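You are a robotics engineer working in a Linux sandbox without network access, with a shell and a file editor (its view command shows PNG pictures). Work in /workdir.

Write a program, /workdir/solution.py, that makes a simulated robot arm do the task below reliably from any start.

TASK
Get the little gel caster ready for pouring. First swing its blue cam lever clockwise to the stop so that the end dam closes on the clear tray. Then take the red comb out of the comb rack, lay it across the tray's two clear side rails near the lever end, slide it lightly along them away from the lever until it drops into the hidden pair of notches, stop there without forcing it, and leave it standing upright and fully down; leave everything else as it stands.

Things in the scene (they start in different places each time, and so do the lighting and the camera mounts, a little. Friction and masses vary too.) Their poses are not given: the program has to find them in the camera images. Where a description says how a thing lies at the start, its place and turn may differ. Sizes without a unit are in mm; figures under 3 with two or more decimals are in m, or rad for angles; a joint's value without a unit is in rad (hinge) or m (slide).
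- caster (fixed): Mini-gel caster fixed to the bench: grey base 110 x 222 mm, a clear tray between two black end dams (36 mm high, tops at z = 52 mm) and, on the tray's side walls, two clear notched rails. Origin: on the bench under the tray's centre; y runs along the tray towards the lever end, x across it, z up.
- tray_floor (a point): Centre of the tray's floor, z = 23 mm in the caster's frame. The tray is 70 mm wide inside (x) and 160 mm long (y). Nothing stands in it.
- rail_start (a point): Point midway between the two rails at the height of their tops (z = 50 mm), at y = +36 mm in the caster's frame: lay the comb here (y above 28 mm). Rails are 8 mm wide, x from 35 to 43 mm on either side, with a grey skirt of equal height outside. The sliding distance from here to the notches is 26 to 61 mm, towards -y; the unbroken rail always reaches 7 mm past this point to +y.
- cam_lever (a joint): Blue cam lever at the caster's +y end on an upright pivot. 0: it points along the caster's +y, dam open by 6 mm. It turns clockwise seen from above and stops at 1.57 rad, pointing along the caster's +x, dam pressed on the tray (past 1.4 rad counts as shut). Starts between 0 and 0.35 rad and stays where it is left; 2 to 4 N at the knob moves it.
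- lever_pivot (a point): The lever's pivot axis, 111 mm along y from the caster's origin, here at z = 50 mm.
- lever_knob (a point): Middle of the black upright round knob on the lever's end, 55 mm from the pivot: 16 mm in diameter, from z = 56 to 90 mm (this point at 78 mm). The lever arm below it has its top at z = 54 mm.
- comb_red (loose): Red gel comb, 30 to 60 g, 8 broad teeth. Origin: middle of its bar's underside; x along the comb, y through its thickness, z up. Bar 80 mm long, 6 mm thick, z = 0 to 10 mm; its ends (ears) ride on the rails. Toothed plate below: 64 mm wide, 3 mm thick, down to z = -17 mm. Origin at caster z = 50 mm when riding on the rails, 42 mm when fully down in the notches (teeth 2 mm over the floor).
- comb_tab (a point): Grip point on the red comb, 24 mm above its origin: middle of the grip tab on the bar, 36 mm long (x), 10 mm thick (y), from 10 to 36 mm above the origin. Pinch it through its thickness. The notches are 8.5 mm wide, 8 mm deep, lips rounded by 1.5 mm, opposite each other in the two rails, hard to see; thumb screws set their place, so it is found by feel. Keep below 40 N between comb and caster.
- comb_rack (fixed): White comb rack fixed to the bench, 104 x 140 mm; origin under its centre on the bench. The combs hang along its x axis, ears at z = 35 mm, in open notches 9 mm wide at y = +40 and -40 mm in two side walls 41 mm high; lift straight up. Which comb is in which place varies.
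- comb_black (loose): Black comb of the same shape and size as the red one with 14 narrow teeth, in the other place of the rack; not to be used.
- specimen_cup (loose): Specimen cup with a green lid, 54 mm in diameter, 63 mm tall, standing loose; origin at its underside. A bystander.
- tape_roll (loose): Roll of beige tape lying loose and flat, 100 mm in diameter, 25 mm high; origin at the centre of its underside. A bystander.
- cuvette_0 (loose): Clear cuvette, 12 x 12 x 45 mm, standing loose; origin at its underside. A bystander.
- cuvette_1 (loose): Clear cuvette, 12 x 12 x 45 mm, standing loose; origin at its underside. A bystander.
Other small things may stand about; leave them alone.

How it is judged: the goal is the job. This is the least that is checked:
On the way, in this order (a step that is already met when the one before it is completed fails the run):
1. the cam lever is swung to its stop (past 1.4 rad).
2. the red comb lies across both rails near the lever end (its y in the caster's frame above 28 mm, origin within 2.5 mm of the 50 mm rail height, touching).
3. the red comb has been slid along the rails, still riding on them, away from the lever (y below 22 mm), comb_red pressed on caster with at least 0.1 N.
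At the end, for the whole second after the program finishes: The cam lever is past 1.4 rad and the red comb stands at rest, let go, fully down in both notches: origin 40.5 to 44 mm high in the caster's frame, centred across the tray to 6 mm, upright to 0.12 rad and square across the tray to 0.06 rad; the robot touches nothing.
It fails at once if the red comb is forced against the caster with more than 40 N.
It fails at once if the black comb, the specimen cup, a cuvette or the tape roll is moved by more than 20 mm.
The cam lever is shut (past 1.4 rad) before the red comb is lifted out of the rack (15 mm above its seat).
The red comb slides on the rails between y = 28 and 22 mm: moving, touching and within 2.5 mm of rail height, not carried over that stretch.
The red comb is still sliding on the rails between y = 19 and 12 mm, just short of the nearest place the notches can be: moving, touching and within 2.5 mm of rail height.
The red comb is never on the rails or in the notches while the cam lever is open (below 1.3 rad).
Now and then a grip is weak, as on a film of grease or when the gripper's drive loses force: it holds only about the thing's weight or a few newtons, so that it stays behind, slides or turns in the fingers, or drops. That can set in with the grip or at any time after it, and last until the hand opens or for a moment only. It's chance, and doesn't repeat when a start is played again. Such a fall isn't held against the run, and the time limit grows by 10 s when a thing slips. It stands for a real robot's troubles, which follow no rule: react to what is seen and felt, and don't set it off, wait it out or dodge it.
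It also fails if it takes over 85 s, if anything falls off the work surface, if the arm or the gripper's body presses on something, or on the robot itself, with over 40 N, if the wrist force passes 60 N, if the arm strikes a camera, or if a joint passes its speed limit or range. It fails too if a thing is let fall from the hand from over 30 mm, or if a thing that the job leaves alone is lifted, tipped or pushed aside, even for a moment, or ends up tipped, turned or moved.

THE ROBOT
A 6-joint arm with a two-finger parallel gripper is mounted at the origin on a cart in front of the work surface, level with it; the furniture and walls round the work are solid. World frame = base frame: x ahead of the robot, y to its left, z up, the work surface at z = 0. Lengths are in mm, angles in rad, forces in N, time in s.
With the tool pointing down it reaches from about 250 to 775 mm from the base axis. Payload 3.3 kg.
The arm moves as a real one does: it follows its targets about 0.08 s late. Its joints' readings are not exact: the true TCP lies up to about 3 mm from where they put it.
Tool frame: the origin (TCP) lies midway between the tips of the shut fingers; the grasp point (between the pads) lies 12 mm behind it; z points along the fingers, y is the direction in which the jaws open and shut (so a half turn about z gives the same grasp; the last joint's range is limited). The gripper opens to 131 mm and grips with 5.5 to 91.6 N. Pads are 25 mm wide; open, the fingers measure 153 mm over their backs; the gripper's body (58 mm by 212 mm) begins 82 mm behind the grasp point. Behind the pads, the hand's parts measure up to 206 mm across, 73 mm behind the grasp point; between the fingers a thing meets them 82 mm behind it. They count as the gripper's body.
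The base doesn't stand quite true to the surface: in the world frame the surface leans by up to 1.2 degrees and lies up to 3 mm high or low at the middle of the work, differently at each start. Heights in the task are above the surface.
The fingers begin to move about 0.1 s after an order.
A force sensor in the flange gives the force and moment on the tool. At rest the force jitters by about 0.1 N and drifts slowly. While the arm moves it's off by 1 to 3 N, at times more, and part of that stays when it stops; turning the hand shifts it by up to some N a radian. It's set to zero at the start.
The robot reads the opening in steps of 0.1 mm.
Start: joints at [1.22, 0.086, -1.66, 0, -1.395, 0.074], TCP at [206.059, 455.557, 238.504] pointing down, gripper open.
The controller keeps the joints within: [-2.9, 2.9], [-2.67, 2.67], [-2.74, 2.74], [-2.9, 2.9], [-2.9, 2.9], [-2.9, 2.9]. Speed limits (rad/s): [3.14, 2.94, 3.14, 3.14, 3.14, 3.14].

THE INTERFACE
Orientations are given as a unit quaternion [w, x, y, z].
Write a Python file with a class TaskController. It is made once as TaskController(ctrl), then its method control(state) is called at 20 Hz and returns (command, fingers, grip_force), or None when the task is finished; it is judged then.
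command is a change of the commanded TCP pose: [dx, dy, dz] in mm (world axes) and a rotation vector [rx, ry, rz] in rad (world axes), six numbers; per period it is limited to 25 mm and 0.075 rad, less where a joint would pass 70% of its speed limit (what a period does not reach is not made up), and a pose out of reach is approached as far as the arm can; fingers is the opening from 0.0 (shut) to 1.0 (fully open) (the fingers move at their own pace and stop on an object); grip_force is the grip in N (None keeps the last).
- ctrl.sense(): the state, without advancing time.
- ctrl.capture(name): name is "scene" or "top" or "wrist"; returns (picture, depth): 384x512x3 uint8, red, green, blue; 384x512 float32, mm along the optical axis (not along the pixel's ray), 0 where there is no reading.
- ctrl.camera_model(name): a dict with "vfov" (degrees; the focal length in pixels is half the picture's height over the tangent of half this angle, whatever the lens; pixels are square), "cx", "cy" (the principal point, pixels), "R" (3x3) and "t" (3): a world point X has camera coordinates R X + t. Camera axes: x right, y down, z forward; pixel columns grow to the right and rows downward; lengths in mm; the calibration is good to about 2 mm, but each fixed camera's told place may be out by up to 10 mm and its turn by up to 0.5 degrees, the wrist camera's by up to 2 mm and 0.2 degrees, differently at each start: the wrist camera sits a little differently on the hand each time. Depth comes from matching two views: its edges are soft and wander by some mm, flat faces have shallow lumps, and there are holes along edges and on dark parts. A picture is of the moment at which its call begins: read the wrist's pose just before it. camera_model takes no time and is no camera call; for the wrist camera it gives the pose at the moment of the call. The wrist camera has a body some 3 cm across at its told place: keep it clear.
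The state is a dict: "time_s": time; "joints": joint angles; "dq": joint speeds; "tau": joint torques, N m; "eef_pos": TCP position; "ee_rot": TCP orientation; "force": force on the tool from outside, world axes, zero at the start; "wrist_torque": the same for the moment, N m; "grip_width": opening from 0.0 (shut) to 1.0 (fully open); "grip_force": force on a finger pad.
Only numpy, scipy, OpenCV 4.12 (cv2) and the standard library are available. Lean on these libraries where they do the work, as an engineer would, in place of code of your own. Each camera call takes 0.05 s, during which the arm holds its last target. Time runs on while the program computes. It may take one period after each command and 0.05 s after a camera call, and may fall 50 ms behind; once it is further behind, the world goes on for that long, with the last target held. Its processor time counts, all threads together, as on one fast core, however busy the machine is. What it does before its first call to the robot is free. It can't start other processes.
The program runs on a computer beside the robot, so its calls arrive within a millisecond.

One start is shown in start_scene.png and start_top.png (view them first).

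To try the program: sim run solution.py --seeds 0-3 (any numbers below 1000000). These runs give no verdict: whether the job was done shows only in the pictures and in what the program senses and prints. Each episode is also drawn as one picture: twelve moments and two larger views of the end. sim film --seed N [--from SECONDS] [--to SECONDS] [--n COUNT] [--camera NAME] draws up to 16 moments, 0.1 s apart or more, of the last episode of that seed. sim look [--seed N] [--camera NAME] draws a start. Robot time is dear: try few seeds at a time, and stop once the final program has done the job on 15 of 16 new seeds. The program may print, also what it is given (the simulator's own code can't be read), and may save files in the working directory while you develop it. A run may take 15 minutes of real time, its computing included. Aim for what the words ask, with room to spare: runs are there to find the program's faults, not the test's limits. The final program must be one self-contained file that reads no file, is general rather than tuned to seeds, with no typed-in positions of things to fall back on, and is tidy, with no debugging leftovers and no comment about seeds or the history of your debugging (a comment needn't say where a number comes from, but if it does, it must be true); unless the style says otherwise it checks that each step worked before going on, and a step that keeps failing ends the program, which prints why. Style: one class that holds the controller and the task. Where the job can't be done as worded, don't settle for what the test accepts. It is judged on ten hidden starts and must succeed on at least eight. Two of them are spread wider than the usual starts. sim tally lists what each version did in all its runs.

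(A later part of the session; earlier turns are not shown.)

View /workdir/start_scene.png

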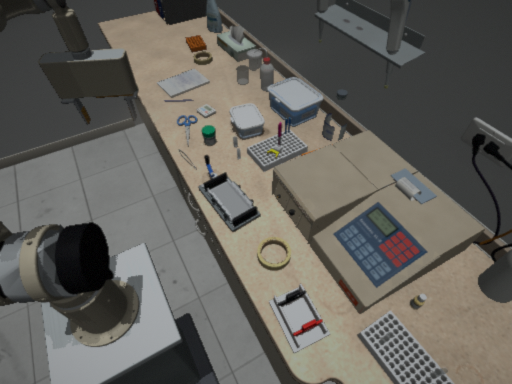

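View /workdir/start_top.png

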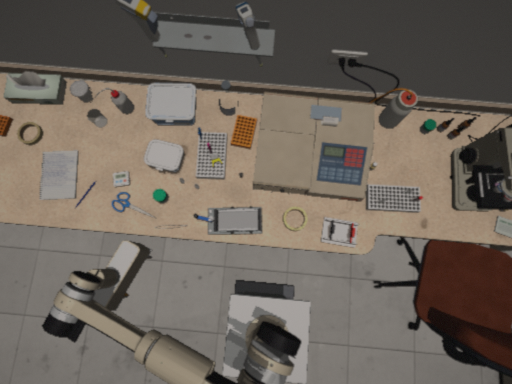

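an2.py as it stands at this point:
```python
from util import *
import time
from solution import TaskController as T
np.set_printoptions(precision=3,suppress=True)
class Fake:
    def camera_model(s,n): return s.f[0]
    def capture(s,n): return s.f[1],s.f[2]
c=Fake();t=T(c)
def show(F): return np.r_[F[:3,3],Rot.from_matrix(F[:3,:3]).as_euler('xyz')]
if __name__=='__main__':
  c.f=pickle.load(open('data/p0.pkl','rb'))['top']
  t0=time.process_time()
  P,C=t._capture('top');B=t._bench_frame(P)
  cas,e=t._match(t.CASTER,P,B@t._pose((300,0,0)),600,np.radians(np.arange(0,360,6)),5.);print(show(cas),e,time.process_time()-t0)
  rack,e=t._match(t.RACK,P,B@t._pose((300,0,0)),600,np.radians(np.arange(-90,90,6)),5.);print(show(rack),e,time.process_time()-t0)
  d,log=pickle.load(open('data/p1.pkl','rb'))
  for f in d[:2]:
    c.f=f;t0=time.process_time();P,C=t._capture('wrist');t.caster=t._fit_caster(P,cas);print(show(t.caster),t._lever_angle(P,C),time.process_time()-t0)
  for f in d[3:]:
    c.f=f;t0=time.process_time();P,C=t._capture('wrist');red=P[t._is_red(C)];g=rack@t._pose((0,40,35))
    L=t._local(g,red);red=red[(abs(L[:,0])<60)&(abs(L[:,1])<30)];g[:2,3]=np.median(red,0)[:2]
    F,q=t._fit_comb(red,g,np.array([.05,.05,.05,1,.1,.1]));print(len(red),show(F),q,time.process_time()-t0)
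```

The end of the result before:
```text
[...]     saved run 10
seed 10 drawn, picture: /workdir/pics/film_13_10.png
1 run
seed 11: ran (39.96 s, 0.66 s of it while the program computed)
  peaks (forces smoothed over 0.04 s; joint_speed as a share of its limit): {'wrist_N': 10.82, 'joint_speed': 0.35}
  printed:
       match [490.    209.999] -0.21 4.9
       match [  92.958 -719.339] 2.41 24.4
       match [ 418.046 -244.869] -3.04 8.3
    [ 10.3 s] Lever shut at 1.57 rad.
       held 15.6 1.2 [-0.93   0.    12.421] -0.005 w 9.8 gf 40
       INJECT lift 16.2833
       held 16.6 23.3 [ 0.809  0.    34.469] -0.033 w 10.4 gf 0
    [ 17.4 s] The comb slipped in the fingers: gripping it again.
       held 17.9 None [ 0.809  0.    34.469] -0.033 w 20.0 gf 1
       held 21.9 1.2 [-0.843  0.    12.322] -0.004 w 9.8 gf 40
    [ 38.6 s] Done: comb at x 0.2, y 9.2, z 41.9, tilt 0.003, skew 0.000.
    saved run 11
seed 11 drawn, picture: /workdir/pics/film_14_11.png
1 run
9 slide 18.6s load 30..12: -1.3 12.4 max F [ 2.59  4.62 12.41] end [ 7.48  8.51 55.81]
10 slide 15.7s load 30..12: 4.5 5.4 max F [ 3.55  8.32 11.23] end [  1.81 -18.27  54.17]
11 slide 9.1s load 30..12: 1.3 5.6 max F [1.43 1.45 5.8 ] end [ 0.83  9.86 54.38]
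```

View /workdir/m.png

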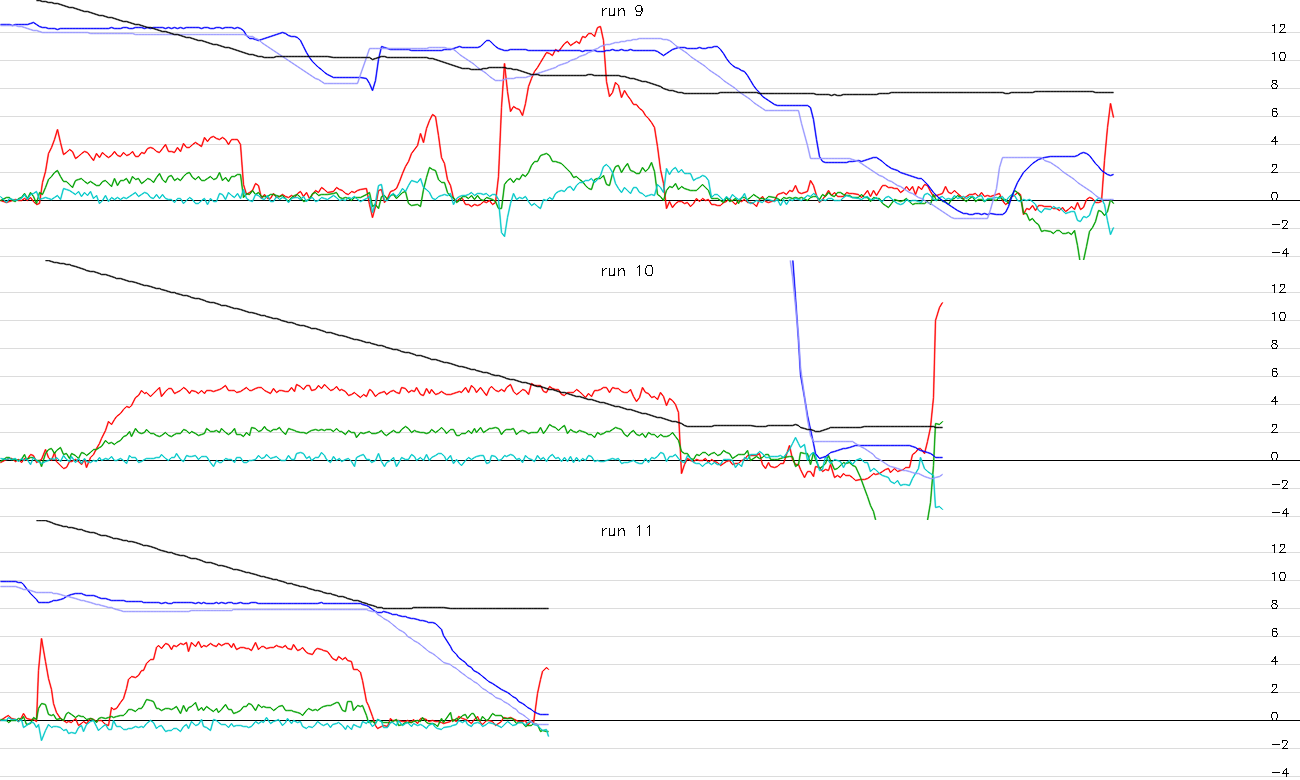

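```bash
cd /workdir; cat > an8.py <<'E'
from an2 import *
np.set_printoptions(precision=1,suppress=True,linewidth=190)
fr,log=pickle.load(open('data/run9.pkl','rb'))
for l in log:
    s=l[0]
    if 26<s['time_s']<31.7 or 15.4<s['time_s']<16.4: print('%.2f'%s['time_s'],l[3][2:],l[1][:3,3],s['eef_pos'],s['force'],'%.1f %.1f'%(s['grip_width']*131,s['grip_force']))
ims=[]
for f in fr:
    if 13<f[3]['time_s']<33:
        im=cv2.resize(f[1][20:300,156:356,::-1],None,fx=1.2,fy=1.2);cv2.putText(im,'%.1f'%f[3]['time_s'],(5,20),0,.7,(255,255,255),2);ims.append(im)
ims=ims[:24];ims+=[ims[0]*0]*(24-len(ims))
cv2.imwrite('m.png',np.vstack([np.hstack(ims[i:i+8]) for i in (0,8,16)]))
E
python3 an8.py
```

View /workdir/m.png

```text
15.43 ['_lift', '_regrip', '_pinch', '_pinch', '_move', '_step'] [ 490.3 -254.    52.3] [ 489.5 -253.6   55.7] [-2.4 -1.1 -0.2] 20.0 0.0
15.47 ['_lift', '_regrip', '_pinch', '_pinch', '_move', '_step'] [ 491.  -254.3   50.4] [ 489.7 -253.7   55.7] [-2.4 -1.4  0.1] 20.0 0.0
15.53 ['_lift', '_regrip', '_pinch', '_pinch', '_move', '_step'] [ 491.3 -254.4   49.6] [ 489.7 -253.6   54.8] [-2.3 -1.4  0.6] 20.0 0.0
15.57 ['_lift', '_regrip', '_pinch', '_pinch', '_wait', '_step'] [ 491.3 -254.4   49.6] [ 489.4 -253.3   52.5] [-2.6 -0.7  0.4] 20.0 0.0
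15.62 ['_lift', '_regrip', '_pinch', '_pinch', '_wait', '_step'] [ 491.3 -254.4   49.6] [ 489.2 -253.2   50.2] [-2.6 -1.2  0.2] 20.0 0.0
15.68 ['_lift', '_regrip', '_pinch', '_pinch', '_wait', '_step'] [ 491.3 -254.4   49.6] [ 489.4 -253.3   48.9] [-2.3 -0.8 -0.5] 20.0 0.0
15.72 ['_lift', '_regrip', '_pinch', '_pinch', '_wait', '_step'] [ 491.3 -254.4   49.6] [ 489.7 -253.4   48.6] [-2.4 -1.4 -0.2] 20.0 0.0
15.78 ['_lift', '_regrip', '_pinch', '_pinch', '_wait', '_step'] [ 491.3 -254.4   49.6] [ 490.1 -253.6   48.9] [-2.7 -1.1  0.5] 20.0 0.0
15.82 ['_lift', '_regrip', '_pinch', '_pinch', '_wait', '_step'] [ 491.3 -254.4   49.6] [ 490.5 -253.8   49.2] [-2.5 -1.1  0.6] 15.0 0.0
15.88 ['_lift', '_regrip', '_pinch', '_pinch', '_wait', '_step'] [ 491.3 -254.4   49.6] [ 490.8 -253.9   49.4] [-2.2 -1.1 -0.7] 9.8 40.0
15.93 ['_lift', '_regrip', '_pinch', '_pinch', '_wait', '_step'] [ 491.3 -254.4   49.6] [ 490.9 -253.9   49.6] [-2.4 -1.1 -0.7] 9.8 40.0
15.97 ['_lift', '_regrip', '_pinch', '_pinch', '_wait', '_step'] [ 491.3 -254.4   49.6] [ 491.  -254.    49.6] [-2.3 -1.  -0.7] 9.8 40.0
16.02 ['_lift', '_regrip', '_pinch', '_pinch', '_wait', '_step'] [ 491.3 -254.4   49.6] [ 491.1 -254.    49.7] [-2.6 -1.2 -0.5] 9.8 40.0
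16.07 ['_lift', '_regrip', '_pinch', '_pinch', '_wait', '_step'] [ 491.3 -254.4   49.6] [ 491.2 -254.1   49.8] [-2.7 -1.2 -0.4] 9.8 33.5
16.12 ['_lift', '_regrip', '_pinch', '_pinch', '_wait', '_step'] [ 491.3 -254.4   49.6] [ 491.3 -254.1   49.9] [-2.5 -1.2 -0.7] 9.8 28.8
16.18 ['_lift', '_regrip', '_pinch', '_pinch', '_wait', '_step'] [ 491.3 -254.4   49.6] [ 491.3 -254.1   49.9] [-2.7 -1.4 -0.7] 9.8 28.3
16.23 ['_lift', '_go', '_move', '_step'] [ 491.1 -254.3   50.5] [ 491.4 -254.1   50. ] [-2.7 -1.2 -0.5] 9.8 28.2
16.32 ['_lift', '_go', '_move', '_step'] [ 490.6 -254.2   52.5] [ 491.4 -254.2   50. ] [-2.9 -1.1 -0.7] 9.8 28.2
16.38 ['_lift', '_go', '_move', '_step'] [ 490.1 -254.1   54.6] [ 491.4 -254.2   50. ] [-2.8 -1.2 -1.1] 9.8 28.2
26.02 ['_grasp', '_pinch', '_pinch', '_move', '_step'] [ 489.2 -252.7   85.1] [ 484.2 -250.1   85.7] [-2.6 -1.3 -0.9] 30.8 0.0
26.07 ['_grasp', '_pinch', '_pinch', '_move', '_step'] [ 489.2 -252.7   83.6] [ 485.5 -250.7   84. ] [-3.1 -1.2 -1.2] 30.3 0.0
26.12 ['_grasp', '_pinch', '_pinch', '_move', '_step'] [ 489.2 -252.7   81.3] [ 486.5 -251.2   83.9] [-2.9 -1.1 -1.2] 30.1 0.0
26.18 ['_grasp', '_pinch', '_pinch', '_move', '_step'] [ 489.2 -252.7   78.4] [ 487.9 -252.    84.6] [-2.5 -0.9 -0.3] 30.1 0.0
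26.23 ['_grasp', '_pinch', '_pinch', '_move', '_step'] [ 489.2 -252.7   75.1] [ 489.5 -252.8   84.8] [-2.4 -1.3  0.6] 30.1 0.0
26.27 ['_grasp', '_pinch', '_pinch', '_move', '_step'] [ 489.1 -252.7   71.4] [ 490.8 -253.5   83.6] [-2.6 -1.6  0.8] 29.9 0.0
26.32 ['_grasp', '_pinch', '_pinch', '_move', '_step'] [ 489.1 -252.7   67.6] [ 491.2 -253.7   80.6] [-1.6 -1.1  0.8] 29.9 0.0
26.38 ['_grasp', '_pinch', '_pinch', '_move', '_step'] [ 489.1 -252.7   63.7] [ 490.8 -253.6   76.2] [-1.9 -1.6 -0.1] 29.9 0.0
26.43 ['_grasp', '_pinch', '_pinch', '_move', '_step'] [ 489.  -252.7   60.1] [ 490.  -253.3   71.3] [-2.4 -1.9 -0.8] 29.9 0.0
26.48 ['_grasp', '_pinch', '_pinch', '_move', '_step'] [ 489.  -252.7   56.7] [ 489.3 -253.    66.4] [-1.9 -1.1  0.5] 29.9 0.0
26.52 ['_grasp', '_pinch', '_pinch', '_move', '_step'] [ 489.  -252.7   53.8] [ 488.9 -252.8   61.9] [-2.6 -1.4  1.2] 29.9 0.0
26.57 ['_grasp', '_pinch', '_pinch', '_move', '_step'] [ 489.  -252.7   51.6] [ 488.6 -252.8   58. ] [-2.7 -1.8 -0.3] 29.9 0.0
26.62 ['_grasp', '_pinch', '_pinch', '_move', '_step'] [ 488.9 -252.7   50.1] [ 488.5 -252.7   54.6] [-2.8 -1.2 -0.6] 29.9 0.0
26.68 ['_grasp', '_pinch', '_pinch', '_move', '_step'] [ 488.9 -252.7   49.6] [ 488.4 -252.7   52. ] [-2.3 -1.6 -0.5] 29.9 0.0
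26.73 ['_grasp', '_pinch', '_pinch', '_wait', '_step'] [ 488.9 -252.7   49.6] [ 488.4 -252.7   50.2] [-2.9 -1.7 -1.1] 29.9 0.0
26.77 ['_grasp', '_pinch', '_pinch', '_wait', '_step'] [ 488.9 -252.7   49.6] [ 488.3 -252.7   49.3] [-3.1 -1.1 -0.4] 29.9 0.0
26.82 ['_grasp', '_pinch', '_pinch', '_wait', '_step'] [ 488.9 -252.7   49.6] [ 488.4 -252.7   49.2] [-2.7 -1.4  0.2] 29.9 0.0
26.88 ['_grasp', '_pinch', '_pinch', '_wait', '_step'] [ 488.9 -252.7   49.6] [ 488.5 -252.8   49.2] [-2.5 -0.9  0.3] 29.9 0.0
26.93 ['_grasp', '_pinch', '_pinch', '_wait', '_step'] [ 488.9 -252.7   49.6] [ 488.5 -252.8   49.2] [-2.9 -1.2  0.1] 29.9 0.0
26.98 ['_grasp', '_pinch', '_pinch', '_wait', '_step'] [ 488.9 -252.7   49.6] [ 488.5 -252.8   49.2] [-2.9 -1.   0.1] 24.9 0.0
27.02 ['_grasp', '_pinch', '_pinch', '_wait', '_step'] [ 488.9 -252.7   49.6] [ 488.5 -252.8   49.2] [-3.  -1.1  0.2] 15.6 0.0
27.07 ['_grasp', '_pinch', '_pinch', '_wait', '_step'] [ 488.9 -252.7   49.6] [ 488.5 -252.8   49.2] [-2.5 -1.4  0.3] 9.8 40.0
27.12 ['_grasp', '_pinch', '_pinch', '_wait', '_step'] [ 488.9 -252.7   49.6] [ 488.5 -252.8   49.2] [-2.7 -1.   0.2] 9.8 40.0
27.18 ['_grasp', '_pinch', '_pinch', '_wait', '_step'] [ 488.9 -252.7   49.6] [ 488.5 -252.8   49.2] [-2.9 -1.1 -0. ] 9.8 40.0
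27.23 ['_grasp', '_pinch', '_pinch', '_wait', '_step'] [ 488.9 -252.7   49.6] [ 488.5 -252.7   49.2] [-3.1 -1.3  0.2] 9.8 40.0
27.27 ['_grasp', '_pinch', '_pinch', '_wait', '_step'] [ 488.9 -252.7   49.6] [ 488.6 -252.6   49.2] [-3.4 -2.5  0.4] 9.9 9.5
27.32 ['_grasp', '_pinch', '_pinch', '_wait', '_step'] [ 488.9 -252.7   49.6] [ 488.6 -252.6   49.2] [-3.8 -2.3  0.1] 9.9 4.5
27.38 ['_lift', '_go', '_move', '_step'] [ 488.9 -252.7   50.5] [ 488.6 -252.6   49.2] [-3.8 -2.4  0.2] 9.9 4.1
27.48 ['_lift', '_go', '_move', '_step'] [ 488.8 -252.6   52.4] [ 488.6 -252.5   49.2] [-3.4 -2.7  0. ] 9.9 4.0
27.52 ['_lift', '_go', '_move', '_step'] [ 488.7 -252.6   54.3] [ 488.7 -252.6   49.5] [-3.4 -3.2 -0.5] 9.9 4.0
27.57 ['_lift', '_go', '_move', '_step'] [ 488.6 -252.6   55.2] [ 489.2 -252.7   50.7] [-2.7 -3.4 -0.5] 9.9 4.0
27.62 ['_lift', '_wait', '_step'] [ 488.6 -252.6   55.2] [ 488.8 -252.5   52.2] [-2.7 -3.1 -0.3] 9.9 4.0
27.68 ['_lift', '_wait', '_step'] [ 488.6 -252.6   55.2] [ 488.2 -252.2   53.7] [-3.1 -2.6 -0.3] 9.9 4.0
27.73 ['_lift', '_move', '_step'] [ 488.7 -252.6   54.9] [ 488.1 -252.2   54.7] [-3.5 -2.5 -0.5] 9.9 4.0
27.82 ['_lift', '_move', '_step'] [ 488.7 -252.6   54.6] [ 488.  -252.1   55. ] [-2.8 -2.8 -0.6] 9.9 4.0
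27.88 ['_lift', '_regrip', '_wait', '_step'] [ 488.7 -252.6   54.6] [ 488.  -252.1   55. ] [-2.9 -2.8 -0.6] 10.1 4.0
27.93 ['_lift', '_regrip', '_wait', '_step'] [ 488.7 -252.6   54.6] [ 488.  -252.1   55. ] [-2.8 -2.9 -0.4] 10.1 4.0
27.98 ['_lift', '_regrip', '_wait', '_step'] [ 488.7 -252.6   54.6] [ 488.  -252.1   55. ] [-3.3 -2.8 -0.6] 10.1 4.0
28.02 ['_lift', '_regrip', '_wait', '_step'] [ 488.7 -252.6   54.6] [ 488.3 -252.2   55.1] [-2.6 -1.3 -0.7] 14.8 0.0
28.07 ['_lift', '_regrip', '_wait', '_step'] [ 488.7 -252.6   54.6] [ 488.7 -252.2   55.3] [-3.  -1.7 -0.6] 18.2 0.0
28.12 ['_lift', '_regrip', '_wait', '_step'] [ 488.7 -252.6   54.6] [ 488.9 -252.3   55.4] [-2.6 -1.4 -0.9] 19.4 0.0
28.18 ['_lift', '_regrip', '_wait', '_step'] [ 488.7 -252.6   54.6] [ 489.  -252.3   55.4] [-3.  -1.7 -0.6] 19.8 0.0
28.23 ['_lift', '_regrip', '_wait', '_step'] [ 488.7 -252.6   54.6] [ 489.1 -252.3   55.5] [-2.8 -1.3 -0.4] 19.9 0.0
28.27 ['_lift', '_regrip', '_wait', '_step'] [ 488.7 -252.6   54.6] [ 489.2 -252.4   55.5] [-2.9 -1.3 -0.5] 20.0 0.0
28.32 ['_lift', '_regrip', '_wait', '_step'] [ 488.7 -252.6   54.6] [ 489.3 -252.4   55.6] [-2.7 -1.4 -0.5] 20.0 0.0
28.38 ['_lift', '_regrip', '_pinch', '_pinch', '_move', '_step'] [ 489.  -252.7   53.8] [ 489.3 -252.4   55.6] [-2.7 -1.3 -0.2] 20.0 0.0
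28.48 ['_lift', '_regrip', '_pinch', '_pinch', '_move', '_step'] [ 489.8 -252.9   52.1] [ 489.4 -252.5   55.6] [-2.9 -1.1 -0.2] 20.0 0.0
28.52 ['_lift', '_regrip', '_pinch', '_pinch', '_move', '_step'] [ 490.5 -253.    50.4] [ 489.4 -252.4   55.5] [-2.5 -1.5  0.6] 20.0 0.0
28.57 ['_lift', '_regrip', '_pinch', '_pinch', '_move', '_step'] [ 490.8 -253.1   49.6] [ 489.5 -252.5   54.6] [-3.3 -1.2 -0.5] 20.0 0.0
28.62 ['_lift', '_regrip', '_pinch', '_pinch', '_wait', '_step'] [ 490.8 -253.1   49.6] [ 490.5 -252.9   53.3] [-2.6 -1.7 -0.4] 20.0 0.0
28.68 ['_lift', '_regrip', '_pinch', '_pinch', '_wait', '_step'] [ 490.8 -253.1   49.6] [ 491.2 -253.2   51.7] [-2.2 -1.8 -0.3] 20.0 0.0
28.73 ['_lift', '_regrip', '_pinch', '_pinch', '_wait', '_step'] [ 490.8 -253.1   49.6] [ 491.4 -253.3   50.5] [-2.3 -1.7 -0.6] 20.0 0.0
28.77 ['_lift', '_regrip', '_pinch', '_pinch', '_wait', '_step'] [ 490.8 -253.1   49.6] [ 491.2 -253.3   49.9] [-2.8 -1.5 -0.1] 20.0 0.0
28.82 ['_lift', '_regrip', '_pinch', '_pinch', '_wait', '_step'] [ 490.8 -253.1   49.6] [ 491.1 -253.1   49.8] [-2.7 -1.5  0.2] 20.0 0.0
28.88 ['_lift', '_regrip', '_pinch', '_pinch', '_wait', '_step'] [ 490.8 -253.1   49.6] [ 491.  -253.    49.7] [-2.7 -1.6 -0. ] 15.0 0.0
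28.93 ['_lift', '_regrip', '_pinch', '_pinch', '_wait', '_step'] [ 490.8 -253.1   49.6] [ 490.9 -253.1   49.7] [ -6.8 -10.8   0.2] 9.8 40.0
28.98 ['_lift', '_regrip', '_pinch', '_pinch', '_wait', '_step'] [ 490.8 -253.1   49.6] [ 490.8 -253.3   49.8] [-3.7 -4.8 -0.6] 9.8 40.0
29.02 ['_lift', '_regrip', '_pinch', '_pinch', '_wait', '_step'] [ 490.8 -253.1   49.6] [ 490.8 -253.3   49.8] [-3.8 -5.2 -1. ] 9.8 40.0
29.07 ['_lift', '_regrip', '_pinch', '_pinch', '_wait', '_step'] [ 490.8 -253.1   49.6] [ 490.8 -253.2   49.8] [-3.7 -5.2 -0.9] 9.8 40.0
29.12 ['_lift', '_regrip', '_pinch', '_pinch', '_wait', '_step'] [ 490.8 -253.1   49.6] [ 490.7 -253.2   49.8] [-4.3 -7.   0.2] 9.9 22.5
29.18 ['_lift', '_regrip', '_pinch', '_pinch', '_wait', '_step'] [ 490.8 -253.1   49.6] [ 490.8 -253.2   49.8] [-3.5 -4.4 -0.6] 10.1 4.2
29.23 ['_lift', '_regrip', '_pinch', '_pinch', '_wait', '_step'] [ 490.8 -253.1   49.6] [ 490.7 -253.2   49.8] [-3.3 -3.5 -0.6] 10.1 2.5
29.27 ['_lift', '_go', '_move', '_step'] [ 490.8 -253.2   50.6] [ 490.7 -253.2   49.8] [-3.2 -3.4 -0.5] 10.1 2.3
29.38 ['_lift', '_go', '_move', '_step'] [ 490.7 -253.3   52.7] [ 490.7 -253.2   49.8] [-2.8 -3.4 -0.1] 10.1 2.3
29.43 ['_lift', '_go', '_move', '_step'] [ 490.6 -253.4   54.8] [ 490.4 -253.1   49.8] [-3.1 -3.3 -0.6] 10.1 2.3
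29.48 ['_lift', '_go', '_move', '_step'] [ 490.6 -253.5   55.8] [ 489.8 -252.9   50.1] [-3.1 -3.8 -1.1] 10.1 2.3
29.52 ['_lift', '_wait', '_step'] [ 490.6 -253.5   55.8] [ 489.5 -252.8   51.6] [-3.7 -2.8 -0.8] 10.1 2.3
29.57 ['_lift', '_wait', '_step'] [ 490.6 -253.5   55.8] [ 489.9 -252.9   53.6] [-3.1 -2.9 -0.3] 9.9 2.3
29.62 ['_lift', '_move', '_step'] [ 490.6 -253.5   55.4] [ 490.7 -253.1   55.3] [-3.1 -3.   0.3] 10.1 2.3
29.91 ['_lift', '_move', '_step'] [ 490.4 -253.4   54.3] [ 491.1 -253.    56.1] [-3.3 -2.8 -0. ] 10.2 2.3
29.96 ['_lift', '_move', '_step'] [ 490.2 -253.3   52.7] [ 491.1 -253.    56.1] [-3.5 -3.3 -0.3] 10.2 2.3
30.01 ['_lift', '_move', '_step'] [ 489.9 -253.2   50.6] [ 491.2 -253.    56.2] [-3.5 -2.9 -0. ] 10.2 2.3
30.06 ['_lift', '_move', '_step'] [ 489.6 -253.1   48.1] [ 491.3 -253.1   56.2] [-4.3 -2.1 -0.3] 10.2 2.3
30.11 ['_lift', '_move', '_step'] [ 489.2 -252.9   45.4] [ 492.5 -253.6   56.1] [-3.1 -2.8  1. ] 10.2 2.3
30.16 ['_lift', '_move', '_step'] [ 488.8 -252.8   42.6] [ 493.2 -253.8   54.6] [-2.7 -3.   1.1] 10.3 2.3
30.21 ['_lift', '_move', '_step'] [ 488.5 -252.6   39.8] [ 492.6 -253.5   51.4] [-2.8 -4.   1.2] 10.4 2.3
30.26 ['_lift', '_move', '_step'] [ 488.1 -252.5   37.1] [ 491.4 -252.9   47.4] [-2.9 -3.9  0.6] 10.7 2.3
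30.31 ['_lift', '_move', '_step'] [ 487.8 -252.3   34.7] [ 490.1 -252.3   43.2] [-2.5 -4.2  0.2] 10.8 2.3
30.36 ['_lift', '_move', '_step'] [ 487.5 -252.2   32.6] [ 489.1 -251.8   39.5] [-3.2 -4.6 -1. ] 10.8 2.3
30.41 ['_lift', '_move', '_step'] [ 489.3 -252.7   37.7] [ 489.3 -252.7   37.7] [-29.7  -1.   60.2] 9.7 39.9
30.46 ['_lift', '_regrip', '_wait', '_step'] [ 489.3 -252.7   37.7] [ 490.8 -253.5   37.8] [-16.3  -6.   37.7] 9.8 39.9
30.51 ['_lift', '_regrip', '_wait', '_step'] [ 489.3 -252.7   37.7] [ 491.2 -253.6   38. ] [ -2.5 -12.6  19.9] 9.8 40.0
30.56 ['_lift', '_regrip', '_wait', '_step'] [ 489.3 -252.7   37.7] [ 491.3 -253.6   38.1] [ -2.2 -12.7  16.3] 9.8 40.0
30.61 ['_lift', '_regrip', '_wait', '_step'] [ 489.3 -252.7   37.7] [ 490.6 -253.2   37.6] [-1.5 -1.4  2.4] 14.6 0.0
30.66 ['_lift', '_regrip', '_wait', '_step'] [ 489.3 -252.7   37.7] [ 490.4 -253.2   37.4] [-1.8 -1.5  0.2] 18.1 0.0
30.71 ['_lift', '_regrip', '_wait', '_step'] [ 489.3 -252.7   37.7] [ 490.1 -253.    37.3] [-2.3 -1.4  0.1] 19.4 0.0
30.76 ['_lift', '_regrip', '_wait', '_step'] [ 489.3 -252.7   37.7] [ 489.8 -252.9   37.1] [-2.3 -1.3 -0.1] 19.8 0.0
30.81 ['_lift', '_regrip', '_wait', '_step'] [ 489.3 -252.7   37.7] [ 489.6 -252.8   37. ] [-2.7 -1.1  0.1] 19.9 0.0
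30.86 ['_lift', '_regrip', '_wait', '_step'] [ 489.3 -252.7   37.7] [ 489.4 -252.8   36.9] [-2.3 -1.3  0. ] 20.0 0.0
30.91 ['_lift', '_regrip', '_wait', '_step'] [ 489.3 -252.7   37.7] [ 489.3 -252.7   36.9] [-2.4 -1.2  0.2] 20.0 0.0
30.96 ['_lift', '_regrip', '_pinch', '_pinch', '_move', '_step'] [ 489.6 -252.8   39. ] [ 489.2 -252.7   36.8] [-2.4 -1.2  0.3] 20.0 0.0
31.21 ['_lift', '_regrip', '_pinch', '_pinch', '_move', '_step'] [ 490.2 -253.    42. ] [ 489.3 -252.7   37.7] [-2.4 -1.2 -0.3] 20.0 0.0
31.26 ['_lift', '_regrip', '_pinch', '_pinch', '_move', '_step'] [ 490.9 -253.3   45.5] [ 488.9 -252.6   38.1] [-2.6 -1.3 -0.6] 20.0 0.0
31.31 ['_lift', '_regrip', '_pinch', '_pinch', '_move', '_step'] [ 491.4 -253.6   48.5] [ 488.2 -252.3   39.2] [-2.8 -1.2 -1.3] 20.0 0.0
31.36 ['_lift', '_regrip', '_pinch', '_pinch', '_move', '_step'] [ 491.7 -253.7   49.8] [ 487.4 -252.    41.2] [-3.1 -1.  -0.9] 20.0 0.0
31.41 ['_lift', '_regrip', '_pinch', '_pinch', '_wait', '_step'] [ 491.7 -253.7   49.8] [ 487.8 -252.2   44.4] [-4.3 -1.   0. ] 20.0 0.0
31.46 ['_lift', '_regrip', '_pinch', '_pinch', '_wait', '_step'] [ 491.7 -253.7   49.8] [ 489.3 -252.9   47.8] [-3.1 -1.5  1.2] 20.0 0.0
31.51 ['_lift', '_regrip', '_pinch', '_pinch', '_wait', '_step'] [ 491.7 -253.7   49.8] [ 490.7 -253.5   50.1] [-2.9 -1.8  0.6] 20.0 0.0
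31.56 ['_lift', '_regrip', '_pinch', '_pinch', '_wait', '_step'] [ 491.7 -253.7   49.8] [ 491.4 -253.8   50.8] [-2.5 -1.5 -0.6] 20.0 0.0
31.61 ['_lift', '_regrip', '_pinch', '_pinch', '_wait', '_step'] [ 491.7 -253.7   49.8] [ 491.5 -253.8   50.9] [-2.6 -1.5 -0.6] 20.0 0.0
31.66 ['_lift', '_regrip', '_pinch', '_pinch', '_wait', '_step'] [ 491.7 -253.7   49.8] [ 491.4 -253.8   50.9] [-3.  -1.3 -0.6] 15.0 0.0
```

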